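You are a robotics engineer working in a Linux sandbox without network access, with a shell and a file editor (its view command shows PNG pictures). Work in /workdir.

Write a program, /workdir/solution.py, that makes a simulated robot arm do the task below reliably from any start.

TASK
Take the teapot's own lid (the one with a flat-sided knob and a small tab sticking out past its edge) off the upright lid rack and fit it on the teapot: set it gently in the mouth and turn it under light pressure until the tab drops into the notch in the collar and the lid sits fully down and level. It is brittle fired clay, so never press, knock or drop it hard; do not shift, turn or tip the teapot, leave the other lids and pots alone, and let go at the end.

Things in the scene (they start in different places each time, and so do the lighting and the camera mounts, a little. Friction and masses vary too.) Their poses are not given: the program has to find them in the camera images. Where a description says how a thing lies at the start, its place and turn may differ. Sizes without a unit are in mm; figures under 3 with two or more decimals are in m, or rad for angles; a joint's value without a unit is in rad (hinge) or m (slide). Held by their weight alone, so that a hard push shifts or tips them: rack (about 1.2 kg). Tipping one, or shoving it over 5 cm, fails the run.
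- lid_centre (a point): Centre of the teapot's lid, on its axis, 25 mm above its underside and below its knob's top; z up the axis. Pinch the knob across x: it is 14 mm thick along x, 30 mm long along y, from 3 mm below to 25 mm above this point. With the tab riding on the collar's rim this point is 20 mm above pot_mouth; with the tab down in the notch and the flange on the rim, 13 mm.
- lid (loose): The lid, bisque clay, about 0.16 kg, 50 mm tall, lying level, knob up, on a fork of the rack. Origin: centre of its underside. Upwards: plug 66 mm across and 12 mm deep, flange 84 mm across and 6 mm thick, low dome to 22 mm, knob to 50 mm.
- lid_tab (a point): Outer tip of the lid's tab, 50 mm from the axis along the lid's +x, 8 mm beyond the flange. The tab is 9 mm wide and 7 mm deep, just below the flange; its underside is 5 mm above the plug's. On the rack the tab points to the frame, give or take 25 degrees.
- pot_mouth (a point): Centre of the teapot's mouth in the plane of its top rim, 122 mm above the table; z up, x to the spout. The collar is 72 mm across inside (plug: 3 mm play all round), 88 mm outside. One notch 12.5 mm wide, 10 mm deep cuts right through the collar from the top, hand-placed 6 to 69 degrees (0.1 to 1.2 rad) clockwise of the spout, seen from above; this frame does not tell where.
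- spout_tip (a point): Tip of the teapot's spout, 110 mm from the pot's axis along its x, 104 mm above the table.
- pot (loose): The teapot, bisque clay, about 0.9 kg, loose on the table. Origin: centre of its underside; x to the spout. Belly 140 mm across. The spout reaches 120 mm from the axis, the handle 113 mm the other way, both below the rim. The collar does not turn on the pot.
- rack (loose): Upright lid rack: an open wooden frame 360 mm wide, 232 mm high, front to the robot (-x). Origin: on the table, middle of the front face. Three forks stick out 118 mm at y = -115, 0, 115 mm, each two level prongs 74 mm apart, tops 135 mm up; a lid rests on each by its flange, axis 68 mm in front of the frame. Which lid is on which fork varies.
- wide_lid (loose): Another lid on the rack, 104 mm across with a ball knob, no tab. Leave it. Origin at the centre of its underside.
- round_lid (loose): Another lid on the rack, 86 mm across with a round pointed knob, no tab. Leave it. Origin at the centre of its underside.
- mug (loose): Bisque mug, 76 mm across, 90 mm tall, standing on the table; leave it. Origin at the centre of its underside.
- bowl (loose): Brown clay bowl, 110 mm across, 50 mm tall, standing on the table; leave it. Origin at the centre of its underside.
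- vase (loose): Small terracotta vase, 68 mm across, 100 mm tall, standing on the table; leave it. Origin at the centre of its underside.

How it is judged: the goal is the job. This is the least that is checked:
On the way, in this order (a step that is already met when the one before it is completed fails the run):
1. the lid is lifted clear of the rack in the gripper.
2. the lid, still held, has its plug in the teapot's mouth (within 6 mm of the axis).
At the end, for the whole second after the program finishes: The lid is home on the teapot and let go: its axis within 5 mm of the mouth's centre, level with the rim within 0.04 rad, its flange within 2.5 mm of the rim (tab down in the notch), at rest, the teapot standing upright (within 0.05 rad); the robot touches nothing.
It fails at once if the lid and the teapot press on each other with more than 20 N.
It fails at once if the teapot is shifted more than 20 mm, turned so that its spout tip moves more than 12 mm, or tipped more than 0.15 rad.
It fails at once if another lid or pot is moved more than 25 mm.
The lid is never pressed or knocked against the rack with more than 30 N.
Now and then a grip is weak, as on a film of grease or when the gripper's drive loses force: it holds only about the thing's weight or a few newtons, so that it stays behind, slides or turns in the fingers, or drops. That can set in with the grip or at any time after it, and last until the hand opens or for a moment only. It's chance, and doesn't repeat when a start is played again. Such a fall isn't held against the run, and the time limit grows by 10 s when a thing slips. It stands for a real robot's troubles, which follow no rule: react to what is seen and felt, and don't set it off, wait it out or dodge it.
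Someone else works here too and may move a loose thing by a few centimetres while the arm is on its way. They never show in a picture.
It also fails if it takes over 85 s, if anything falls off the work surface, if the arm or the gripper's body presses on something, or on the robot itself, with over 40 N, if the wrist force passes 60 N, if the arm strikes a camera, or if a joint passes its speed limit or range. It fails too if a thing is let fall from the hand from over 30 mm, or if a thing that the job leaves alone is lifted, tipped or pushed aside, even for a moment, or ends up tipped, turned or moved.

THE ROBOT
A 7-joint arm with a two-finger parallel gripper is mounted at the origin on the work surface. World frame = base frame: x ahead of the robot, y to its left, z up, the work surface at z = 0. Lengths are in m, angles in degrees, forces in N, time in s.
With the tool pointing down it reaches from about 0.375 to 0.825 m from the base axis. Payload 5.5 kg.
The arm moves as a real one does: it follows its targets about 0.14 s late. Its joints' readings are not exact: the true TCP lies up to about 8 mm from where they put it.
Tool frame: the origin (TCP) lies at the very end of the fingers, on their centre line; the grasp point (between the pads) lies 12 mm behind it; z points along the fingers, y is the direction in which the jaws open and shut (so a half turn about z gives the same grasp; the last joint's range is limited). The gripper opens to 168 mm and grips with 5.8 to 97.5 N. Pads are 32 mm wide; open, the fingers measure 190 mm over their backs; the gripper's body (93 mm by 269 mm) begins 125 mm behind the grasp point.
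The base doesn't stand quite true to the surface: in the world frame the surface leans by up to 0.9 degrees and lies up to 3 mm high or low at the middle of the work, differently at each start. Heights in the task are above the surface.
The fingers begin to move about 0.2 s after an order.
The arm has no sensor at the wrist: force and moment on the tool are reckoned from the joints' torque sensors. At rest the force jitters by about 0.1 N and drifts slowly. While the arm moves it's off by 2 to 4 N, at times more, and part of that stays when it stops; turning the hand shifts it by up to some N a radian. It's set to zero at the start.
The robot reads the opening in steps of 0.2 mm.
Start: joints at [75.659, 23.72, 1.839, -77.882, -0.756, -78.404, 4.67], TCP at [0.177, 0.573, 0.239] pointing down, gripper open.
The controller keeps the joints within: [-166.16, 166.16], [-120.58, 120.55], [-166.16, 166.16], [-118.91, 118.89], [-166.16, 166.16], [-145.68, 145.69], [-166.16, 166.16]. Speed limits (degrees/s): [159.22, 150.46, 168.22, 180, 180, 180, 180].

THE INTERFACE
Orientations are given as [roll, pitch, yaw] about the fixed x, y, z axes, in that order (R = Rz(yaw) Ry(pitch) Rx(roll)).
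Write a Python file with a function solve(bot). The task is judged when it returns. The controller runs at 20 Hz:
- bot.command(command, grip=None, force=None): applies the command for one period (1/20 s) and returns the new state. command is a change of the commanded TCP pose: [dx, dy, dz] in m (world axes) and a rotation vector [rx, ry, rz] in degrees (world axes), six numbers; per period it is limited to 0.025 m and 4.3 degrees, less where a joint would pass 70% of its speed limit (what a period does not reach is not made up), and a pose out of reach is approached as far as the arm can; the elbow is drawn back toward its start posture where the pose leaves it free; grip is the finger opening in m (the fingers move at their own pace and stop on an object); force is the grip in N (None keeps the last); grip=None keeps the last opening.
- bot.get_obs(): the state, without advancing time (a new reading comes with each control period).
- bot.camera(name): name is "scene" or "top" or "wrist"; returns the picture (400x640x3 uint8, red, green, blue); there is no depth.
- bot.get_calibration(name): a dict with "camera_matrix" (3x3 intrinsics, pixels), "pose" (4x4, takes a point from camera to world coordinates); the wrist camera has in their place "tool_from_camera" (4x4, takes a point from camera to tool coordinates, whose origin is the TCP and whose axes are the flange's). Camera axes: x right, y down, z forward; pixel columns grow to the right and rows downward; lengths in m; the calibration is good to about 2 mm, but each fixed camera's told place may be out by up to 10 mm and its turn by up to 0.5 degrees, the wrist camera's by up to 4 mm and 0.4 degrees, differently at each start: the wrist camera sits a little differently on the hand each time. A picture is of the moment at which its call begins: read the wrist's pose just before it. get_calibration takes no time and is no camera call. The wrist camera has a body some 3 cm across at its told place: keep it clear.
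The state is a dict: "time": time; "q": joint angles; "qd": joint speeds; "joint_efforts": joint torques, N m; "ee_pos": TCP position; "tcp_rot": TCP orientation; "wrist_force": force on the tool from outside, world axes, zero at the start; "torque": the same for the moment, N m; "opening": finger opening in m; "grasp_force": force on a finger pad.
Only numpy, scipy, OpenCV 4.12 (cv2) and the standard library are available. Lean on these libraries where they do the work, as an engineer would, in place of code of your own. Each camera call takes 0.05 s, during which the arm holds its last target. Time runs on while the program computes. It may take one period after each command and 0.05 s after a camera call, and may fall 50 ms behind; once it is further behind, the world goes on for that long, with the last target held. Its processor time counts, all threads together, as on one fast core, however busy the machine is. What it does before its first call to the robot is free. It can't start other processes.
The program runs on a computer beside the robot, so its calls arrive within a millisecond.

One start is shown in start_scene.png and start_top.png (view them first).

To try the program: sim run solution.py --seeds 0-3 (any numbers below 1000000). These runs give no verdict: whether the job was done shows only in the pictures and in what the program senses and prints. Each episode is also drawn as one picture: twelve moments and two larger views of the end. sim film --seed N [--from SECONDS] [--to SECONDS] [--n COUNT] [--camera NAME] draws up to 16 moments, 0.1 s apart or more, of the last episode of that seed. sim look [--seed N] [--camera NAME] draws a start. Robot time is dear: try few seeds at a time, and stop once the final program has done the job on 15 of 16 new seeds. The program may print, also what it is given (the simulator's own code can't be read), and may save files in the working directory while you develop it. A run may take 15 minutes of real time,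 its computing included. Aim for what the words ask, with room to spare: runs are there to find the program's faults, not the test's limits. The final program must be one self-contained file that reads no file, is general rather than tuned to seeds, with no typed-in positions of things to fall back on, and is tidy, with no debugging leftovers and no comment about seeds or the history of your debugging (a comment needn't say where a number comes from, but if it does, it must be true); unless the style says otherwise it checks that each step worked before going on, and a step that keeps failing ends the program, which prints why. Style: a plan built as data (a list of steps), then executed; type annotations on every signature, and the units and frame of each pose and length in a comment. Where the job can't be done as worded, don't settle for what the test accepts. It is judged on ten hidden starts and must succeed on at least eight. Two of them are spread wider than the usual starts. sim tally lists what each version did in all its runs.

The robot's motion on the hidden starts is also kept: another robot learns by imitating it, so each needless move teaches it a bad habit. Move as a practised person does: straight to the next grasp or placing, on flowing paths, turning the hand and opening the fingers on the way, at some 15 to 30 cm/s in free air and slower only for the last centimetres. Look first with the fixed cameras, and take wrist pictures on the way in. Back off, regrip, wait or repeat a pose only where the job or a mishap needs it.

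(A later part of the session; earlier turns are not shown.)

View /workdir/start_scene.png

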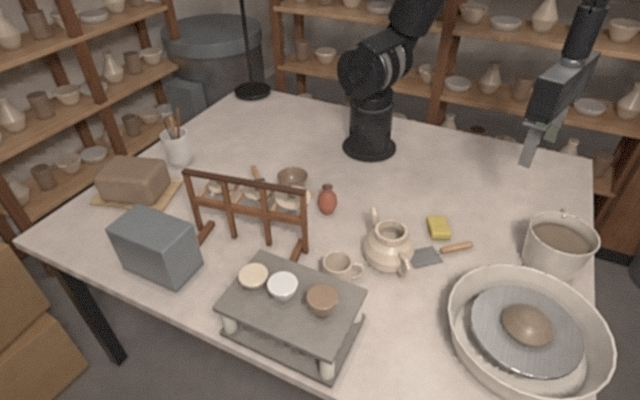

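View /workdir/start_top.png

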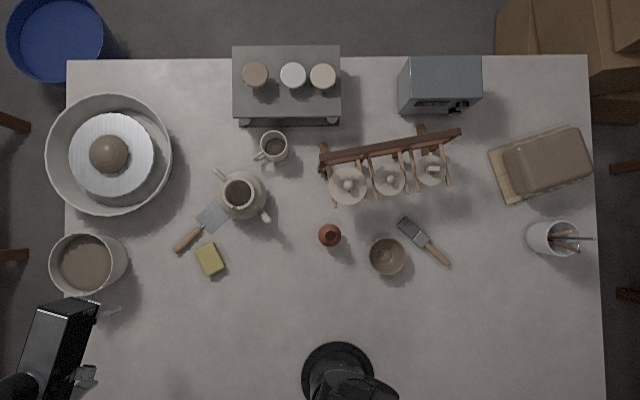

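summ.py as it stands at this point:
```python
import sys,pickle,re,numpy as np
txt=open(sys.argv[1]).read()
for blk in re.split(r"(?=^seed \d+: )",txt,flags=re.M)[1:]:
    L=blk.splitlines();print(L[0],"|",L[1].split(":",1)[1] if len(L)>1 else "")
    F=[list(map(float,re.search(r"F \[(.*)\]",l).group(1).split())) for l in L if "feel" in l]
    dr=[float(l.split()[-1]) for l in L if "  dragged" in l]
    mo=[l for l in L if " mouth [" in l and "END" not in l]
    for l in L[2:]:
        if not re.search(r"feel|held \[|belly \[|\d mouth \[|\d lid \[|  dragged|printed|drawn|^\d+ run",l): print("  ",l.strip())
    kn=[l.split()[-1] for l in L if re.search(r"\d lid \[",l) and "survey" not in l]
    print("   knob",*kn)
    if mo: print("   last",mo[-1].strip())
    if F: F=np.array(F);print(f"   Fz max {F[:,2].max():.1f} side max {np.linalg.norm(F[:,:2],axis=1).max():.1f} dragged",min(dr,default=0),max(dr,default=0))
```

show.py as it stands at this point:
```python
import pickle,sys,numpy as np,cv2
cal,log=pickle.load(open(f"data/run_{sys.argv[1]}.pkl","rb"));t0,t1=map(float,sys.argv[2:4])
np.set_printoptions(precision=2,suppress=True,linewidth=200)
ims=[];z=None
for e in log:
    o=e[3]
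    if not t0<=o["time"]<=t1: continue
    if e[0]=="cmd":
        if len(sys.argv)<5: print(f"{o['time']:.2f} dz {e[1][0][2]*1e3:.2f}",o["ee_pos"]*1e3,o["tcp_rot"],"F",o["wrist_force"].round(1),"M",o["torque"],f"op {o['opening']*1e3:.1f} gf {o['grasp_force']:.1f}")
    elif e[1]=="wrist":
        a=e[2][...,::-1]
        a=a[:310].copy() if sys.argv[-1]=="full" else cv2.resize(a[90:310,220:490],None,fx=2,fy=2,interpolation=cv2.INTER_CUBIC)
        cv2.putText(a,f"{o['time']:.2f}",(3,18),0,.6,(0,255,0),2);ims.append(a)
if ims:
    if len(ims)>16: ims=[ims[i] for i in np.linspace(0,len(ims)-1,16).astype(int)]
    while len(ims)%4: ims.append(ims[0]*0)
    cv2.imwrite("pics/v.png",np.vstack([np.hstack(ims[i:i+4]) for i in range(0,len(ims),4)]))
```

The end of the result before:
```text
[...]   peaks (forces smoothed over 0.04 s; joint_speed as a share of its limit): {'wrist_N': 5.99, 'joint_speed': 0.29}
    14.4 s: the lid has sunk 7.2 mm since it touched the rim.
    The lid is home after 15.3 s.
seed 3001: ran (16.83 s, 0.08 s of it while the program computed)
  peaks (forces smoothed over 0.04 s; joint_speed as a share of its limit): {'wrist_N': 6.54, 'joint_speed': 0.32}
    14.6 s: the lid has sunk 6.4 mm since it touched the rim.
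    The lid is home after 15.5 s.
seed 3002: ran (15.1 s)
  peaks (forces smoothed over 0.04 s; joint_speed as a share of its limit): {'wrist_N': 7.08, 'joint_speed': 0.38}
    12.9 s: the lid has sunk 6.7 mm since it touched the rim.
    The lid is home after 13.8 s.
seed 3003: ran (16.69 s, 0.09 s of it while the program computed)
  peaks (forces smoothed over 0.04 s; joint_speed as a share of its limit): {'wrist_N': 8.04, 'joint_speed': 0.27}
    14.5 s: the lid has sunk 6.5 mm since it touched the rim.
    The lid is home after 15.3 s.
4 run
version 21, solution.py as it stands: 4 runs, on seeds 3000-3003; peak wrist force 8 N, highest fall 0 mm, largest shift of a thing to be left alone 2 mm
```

```bash
cd /workdir && sim run solution.py --seeds 3004-3007 | tee f2.txt | grep -v "drawn\|printed"; sim tally | tail -1
```

```text
seed 3004: ran (14.83 s, 0.08 s of it while the program computed)
  peaks (forces smoothed over 0.04 s; joint_speed as a share of its limit): {'wrist_N': 5.35, 'joint_speed': 0.44}
    12.6 s: the lid has sunk 6.4 mm since it touched the rim.
    The lid is home after 13.5 s.
seed 3005: ran (15.19 s, 0.09 s of it while the program computed)
  peaks (forces smoothed over 0.04 s; joint_speed as a share of its limit): {'wrist_N': 5.22, 'joint_speed': 0.49}
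    13.0 s: the lid has sunk 5.3 mm since it touched the rim.
    The lid is home after 13.8 s.
seed 3006: ran (16.21 s, 0.06 s of it while the program computed)
  peaks (forces smoothed over 0.04 s; joint_speed as a share of its limit): {'wrist_N': 7.77, 'joint_speed': 0.31}
    14.0 s: the lid has sunk 6.8 mm since it touched the rim.
    The lid is home after 14.9 s.
seed 3007: ran (15.57 s, 0.07 s of it while the program computed)
  peaks (forces smoothed over 0.04 s; joint_speed as a share of its limit): {'wrist_N': 3.89, 'joint_speed': 0.49}
    13.4 s: the lid has sunk 6.1 mm since it touched the rim.
    The lid is home after 14.2 s.
4 run
version 21, solution.py as it stands: 8 runs, on seeds 3000-3007; peak wrist force 8 N, highest fall 0 mm, largest shift of a thing to be left alone 2 mm
```

```bash
cd /workdir && sim run solution.py --seeds 3008-3011 | tee f3.txt | grep -v "drawn\|printed"; sim tally | tail -1
```

```text
seed 3008: ran (15.42 s, 0.07 s of it while the program computed)
  peaks (forces smoothed over 0.04 s; joint_speed as a share of its limit): {'wrist_N': 6.47, 'joint_speed': 0.34}
    13.2 s: the lid has sunk 6.2 mm since it touched the rim.
    The lid is home after 14.1 s.
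seed 3009: ran (17.55 s, 0.05 s of it while the program computed)
  peaks (forces smoothed over 0.04 s; joint_speed as a share of its limit): {'wrist_N': 6.04, 'joint_speed': 0.29}
    15.3 s: the lid has sunk 7.6 mm since it touched the rim.
    The lid is home after 16.2 s.
seed 3010: ran (15.36 s, 0.16 s of it while the program computed)
  peaks (forces smoothed over 0.04 s; joint_speed as a share of its limit): {'wrist_N': 6.78, 'joint_speed': 0.32}
    13.2 s: the lid has sunk 6.2 mm since it touched the rim.
    The lid is home after 14.0 s.
seed 3011: ran (17.9 s)
  peaks (forces smoothed over 0.04 s; joint_speed as a share of its limit): {'wrist_N': 4.07, 'joint_speed': 0.31}
    15.7 s: the lid has sunk 4.7 mm since it touched the rim.
    The lid is home after 16.6 s.
4 run
version 21, solution.py as it stands: 12 runs, on seeds 3000-3011; peak wrist force 8 N, highest fall 0 mm, largest shift of a thing to be left alone 9 mm
```

```bash
cd /workdir && for s in 3008 3009 3010 3011; do p=$(sim film --seed $s --n 2 --camera scene | awk '{print $2}'); cp $p pics/c_${s}_scene.png; done; python3 - <<'E'
import cv2,numpy as np,glob
R=[]
for s in range(3008,3012):
    a=cv2.imread(f"pics/c_{s}_scene.png");A,B=[cv2.cvtColor(a[:,i*600:(i+1)*600],6) for i in(0,1)]
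    o=cv2.resize(np.dstack([B,B,A])[150:360,110:460],None,fx=2.2,fy=2.2,interpolation=cv2.INTER_CUBIC)
    f=cv2.imread(glob.glob(f"pics/film_*_{s}.png")[0])[675:1050,100:550]
    R.append(np.hstack([o,cv2.resize(f,(554,o.shape[0]))]))
cv2.imwrite("pics/v.png",np.vstack(R))
E
```

View /workdir/pics/v.png

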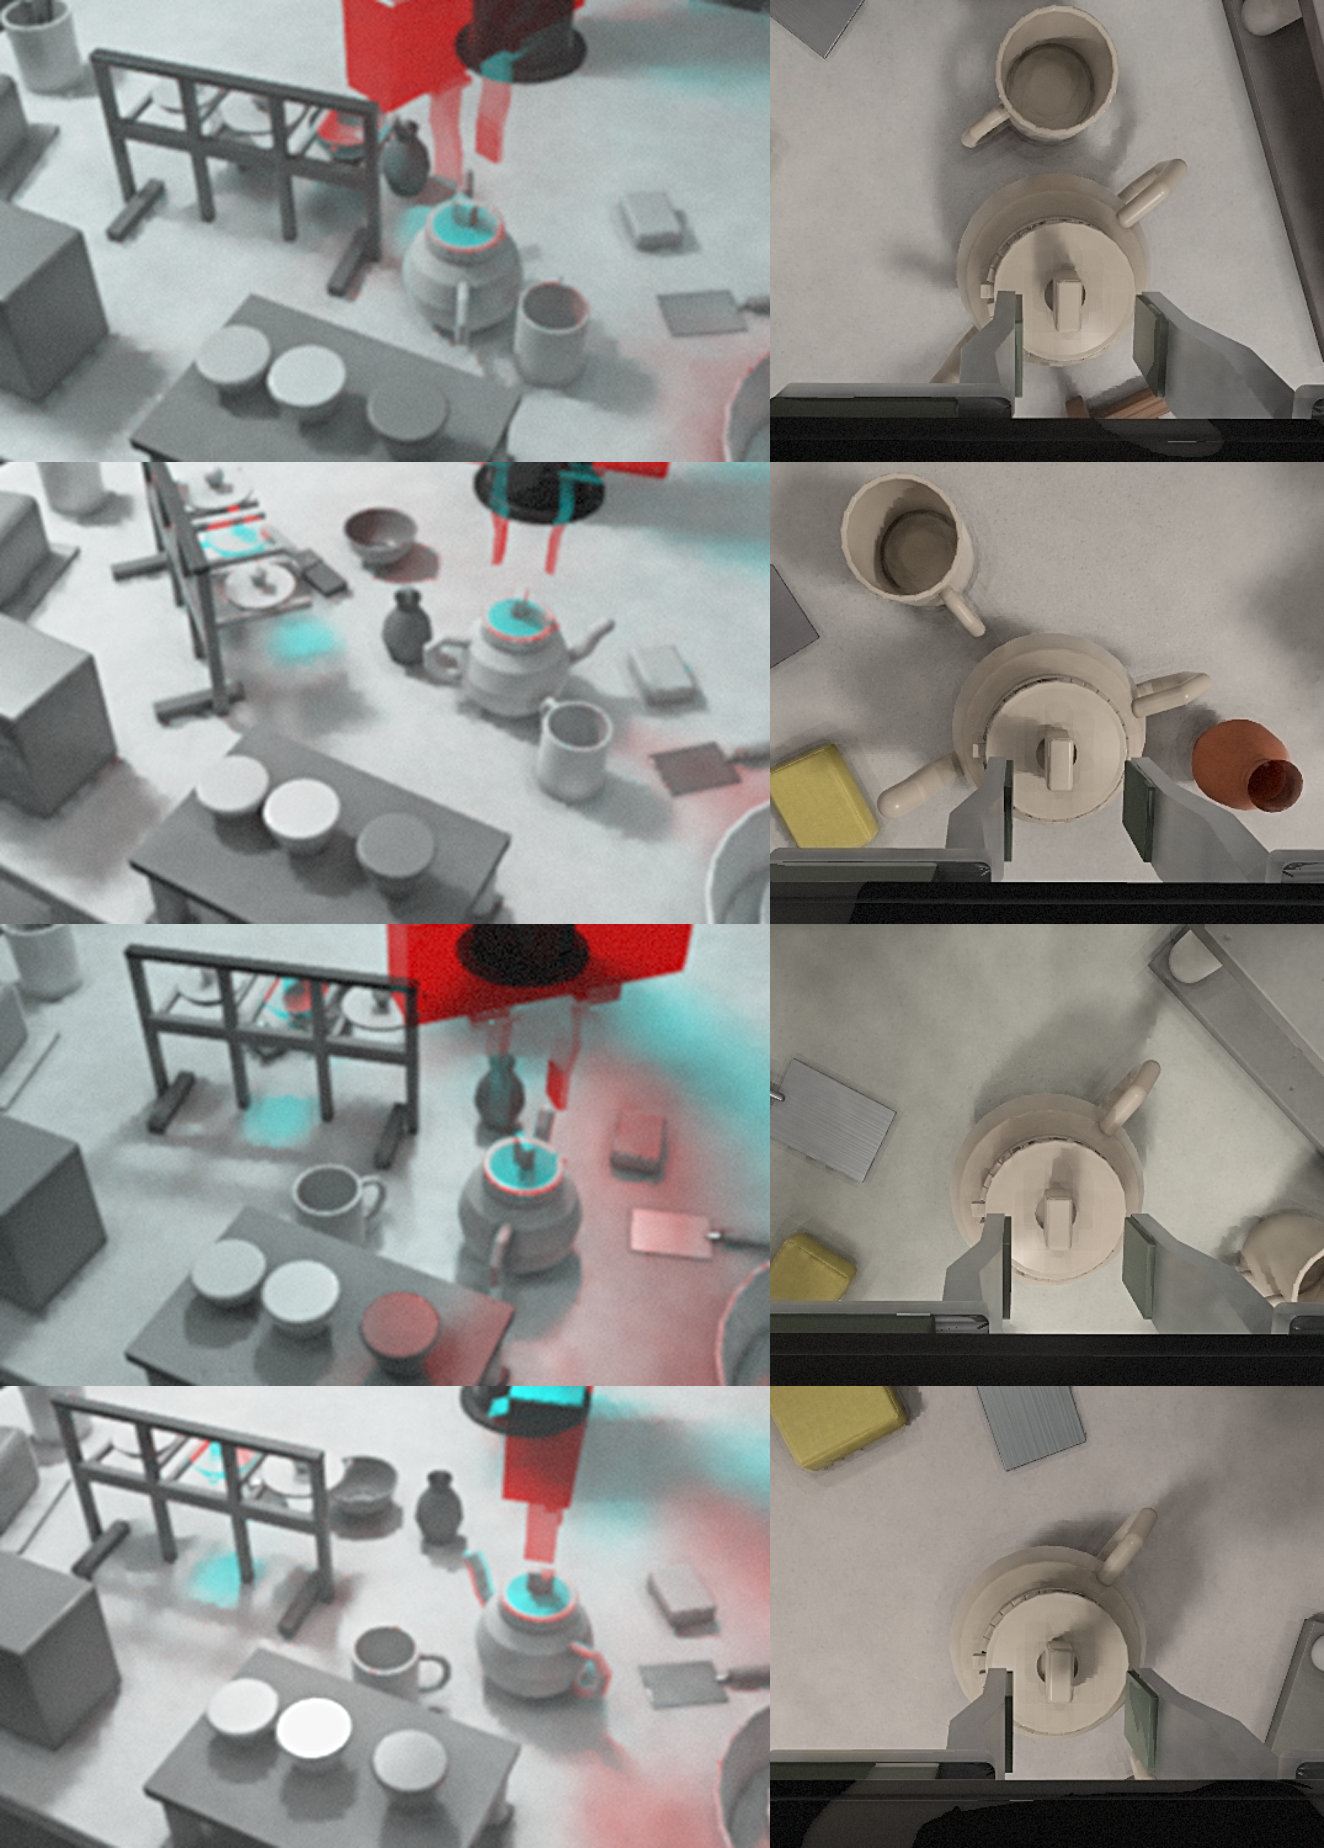

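```bash
cd /workdir && sim run dev.py --seeds 3011 > out.txt; python3 summ.py out.txt; grep belly out.txt | tail -6; awk '/TOUCH/,0' out.txt | cut -c1-100; sim tally | tail -1;  h=$(grep LOG out.txt | awk '{print $2}'); python3 show.py $h 10.5 17 q
```

View /workdir/pics/v.png

```text
seed 3011: ran (16.67 s, 0.07 s of it while the program computed) |  {'wrist_N': 4.06, 'joint_speed': 0.31}
   LOG 618fd4
   survey [0.5441 0.2197 0.1214] spout 244 notch 185.72466439086534 True lid [ 0.489  -0.2372  0.1227] 18.0 mount [ 0.0646 -0.0235 -0.2373]
   TOUCH depth 5.6
   DOWN sunk 5.3
   14.5 s: the lid has sunk 5.3 mm since it touched the rim.
   PUSHED 0.42
   END rose -2.4 sup 1.00 lid-mouth [  1.6   0.6 -13.3] tab-notch 0.5
   The lid is home after 15.3 s.
   knob 1.00 0.96 0.99 0.77 0.70 0.72
   last 8.32 mouth [0.5528 0.2286 0.1256] sup 0.86 seen 0.81 notch 188 0.111 w 1.00 -> 187.8 True spout 244
   Fz max 6.6 side max 2.7 dragged 0.0 0.0
    8.92    belly [-0.2  0.1  0.7] sup 0.81 seen 0.53 doubt [1.5 1.5 2.4]
    9.12    belly [-0.1 -0.2  0.3] sup 0.92 seen 0.56 doubt [1.3 1.3 2.1]
    9.32    belly [-0.1 -0.2  1.2] sup 0.92 seen 0.58 doubt [1.1 1.1 1.7]
    9.52    belly [-0.1 -0.1  0.7] sup 0.93 seen 0.61 doubt [0.9 0.9 1.4]
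    9.67    belly [-0.  -0.1 -0.2] sup 0.93 seen 0.64 doubt [0.7 0.7 1.2]
    9.97    belly [ 0.  -0.1  0.6] sup 0.95 seen 0.66 doubt [0.7 0.7 1. ]
    TOUCH depth 5.6
      feel 11.72 tgt 0.37 d 5.65 off [0.5 0.3] tab -11.8 F [-1.  -0.5  6.1]
      feel 11.77 tgt 0.41 d 5.67 off [0.5 0.4] tab -11.6 F [-1.   1.2  5.7]
      dragged 0.0
      feel 11.87 tgt 0.36 d 5.62 off [0.5 0.7] tab -11.0 F [-0.5  1.1  5.7]
      feel 11.92 tgt 0.35 d 5.62 off [0.5 0.7] tab -10.6 F [-0.6  0.8  6.6]
      feel 11.97 tgt 0.44 d 5.62 off [0.5 0.6] tab -10.1 F [0.6 0.6 6.1]
      dragged 0.0
      feel 12.07 tgt 0.41 d 5.62 off [0.5 0.6] tab -9.3 F [1.3 0.5 6.3]
      feel 12.12 tgt 0.44 d 5.63 off [0.4 0.6] tab -8.8 F [0.5 1.1 6.5]
      feel 12.17 tgt 0.48 d 5.63 off [0.4 0.6] tab -8.3 F [-0.5  0.5  5.4]
      dragged 0.0
      feel 12.27 tgt 0.43 d 5.63 off [0.4 0.6] tab -7.5 F [0.8 1.1 5.6]
      feel 12.32 tgt 0.41 d 5.63 off [0.4 0.6] tab -7.0 F [-0.4  0.6  4.7]
      feel 12.37 tgt 0.40 d 5.63 off [0.4 0.6] tab -6.5 F [0.8 0.5 4.9]
      dragged 0.0
      feel 12.47 tgt 0.39 d 5.63 off [0.4 0.6] tab -5.7 F [-0.2  0.2  4.8]
      feel 12.52 tgt 0.40 d 5.63 off [0.4 0.6] tab -5.2 F [0.4 0.7 3.7]
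      feel 12.57 tgt 0.40 d 5.63 off [0.4 0.6] tab -4.7 F [-0.3  1.4  2.9]
      dragged 0.0
      feel 12.67 tgt 0.40 d 5.64 off [0.4 0.6] tab -3.9 F [-1.2  0.8  3.8]
      feel 12.72 tgt 0.41 d 5.64 off [0.4 0.6] tab -3.5 F [-1.2  1.7  3. ]
      feel 12.77 tgt 0.44 d 5.67 off [0.4 0.7] tab -2.9 F [-1.   1.9  3.7]
      dragged 0.0
      feel 12.87 tgt 0.48 d 5.72 off [0.4 0.8] tab -2.1 F [-2.   0.8  2.3]
      feel 12.92 tgt 0.42 d 5.73 off [0.4 0.8] tab -1.7 F [-0.9  0.1  1.3]
      feel 12.97 tgt 0.23 d 5.75 off [0.5 0.8] tab -1.2 F [-0.3  1.6  1.2]
      dragged 0.0
      feel 13.07 tgt 0.07 d 5.73 off [0.6 0.5] tab -0.4 F [-0.5  0.8  0.2]
      feel 13.12 tgt -0.30 d 5.72 off [0.6 0.5] tab -0.1 F [0.  0.6 0.5]
      feel 13.17 tgt -0.53 d 5.73 off [0.6 0.5] tab 0.1 F [-1.3  0.7  0.1]
      dragged 0.0
      feel 13.27 tgt -0.99 d 5.75 off [0.6 0.5] tab 0.4 F [-0.8  0.5  0.5]
      feel 13.32 tgt -1.00 d 5.91 off [0.6 0.4] tab 0.5 F [-0.5  1.   0.2]
      feel 13.37 tgt -0.94 d 6.19 off [ 0.5 -0.1] tab 0.5 F [-0.6  0.5  0.7]
      dragged 0.0
      feel 13.47 tgt -0.57 d 6.88 off [ 0.3 -1.4] tab 0.5 F [-1.4  1.2 -0.1]
      feel 13.52 tgt -0.48 d 7.27 off [ 0.2 -1.4] tab 0.5 F [-1.   1.2  0.4]
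      feel 13.57 tgt -0.32 d 7.73 off [-0. -1.] tab 0.5 F [-0.8  0.   0.3]
      feel 13.62 tgt -0.08 d 8.27 off [-0.3 -0.4] tab 0.5 F [-1.7 -0.2  1.1]
      feel 13.67 tgt 0.17 d 8.82 off [-0.6  0.2] tab 0.6 F [-0.9 -0.3  0.1]
      feel 13.72 tgt 0.51 d 9.31 off [-0.8  0.4] tab 0.6 F [-0.8  0.1  0.6]
      feel 13.77 tgt 0.79 d 9.74 off [-0.8  0.2] tab 0.6 F [-0.6 -0.3  0.8]
      feel 13.82 tgt 0.99 d 10.09 off [-0.8 -0.1] tab 0.6 F [-0.2 -0.5  0.9]
      feel 13.87 tgt 1.11 d 10.36 off [-0.7 -0.5] tab 0.6 F [-0.8  0.1  0.9]
      feel 13.92 tgt 1.01 d 10.41 off [-0.5 -0.6] tab 0.5 F [-0.4 -0.   1.6]
      feel 13.97 tgt 0.79 d 10.34 off [-0.1 -0.3] tab 0.5 F [-0.4  0.1  0.6]
      feel 14.02 tgt 0.57 d 10.27 off [0.2 0.1] tab 0.5 F [ 0.4 -0.5  1.2]
      feel 14.07 tgt 0.42 d 10.27 off [0.4 0.4] tab 0.5 F [-0.3  0.3  1. ]
      feel 14.12 tgt 0.31 d 10.31 off [0.3 0.6] tab 0.6 F [-1.1  0.1  0.7]
      feel 14.17 tgt 0.13 d 10.28 off [0.4 0.6] tab 0.6 F [-1.3  0.5  1.4]
      feel 14.22 tgt -0.06 d 10.24 off [0.5 0.6] tab 0.6 F [-1.3  0.5  1.4]
      feel 14.27 tgt -0.24 d 10.21 off [0.5 0.4] tab 0.6 F [-1.   0.1  1.4]
      feel 14.32 tgt -0.32 d 10.28 off [0.6 0.3] tab 0.5 F [-1.2 -0.   1. ]
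      feel 14.37 tgt -0.30 d 10.44 off [0.5 0.2] tab 0.5 F [-1.3 -0.4  1. ]
      feel 14.42 tgt -0.22 d 10.67 off [0.4 0.3] tab 0.5 F [-0.8 -0.7  0.6]
      feel 14.47 tgt -0.13 d 10.92 off [0.3 0.3] tab 0.5 F [-0.9 -0.8  3.7]
    DOWN sunk 5.3
    14.5 s: the lid has sunk 5.3 mm since it touched the rim.
    PUSHED 0.42
      feel 14.62 open 0.0139 d 10.55 F [-1.1 -0.1  0.3]
      feel 14.67 open 0.0139 d 10.05 F [-2.6 -0.7 -0.5]
      feel 14.72 open 0.0187 d 9.62 F [-1.7  0.8  1.9]
    END rose -2.4 sup 1.00 lid-mouth [  1.6   0.6 -13.3] tab-notch 0.5
    The lid is home after 15.3 s.
seed 3011 drawn, picture: /workdir/pics/film_80_3011.png
1 run
version 22, dev.py: 1 runs, on seeds 3011; peak wrist force 4 N, highest fall 0 mm, largest shift of a thing to be left alone 2 mm
```

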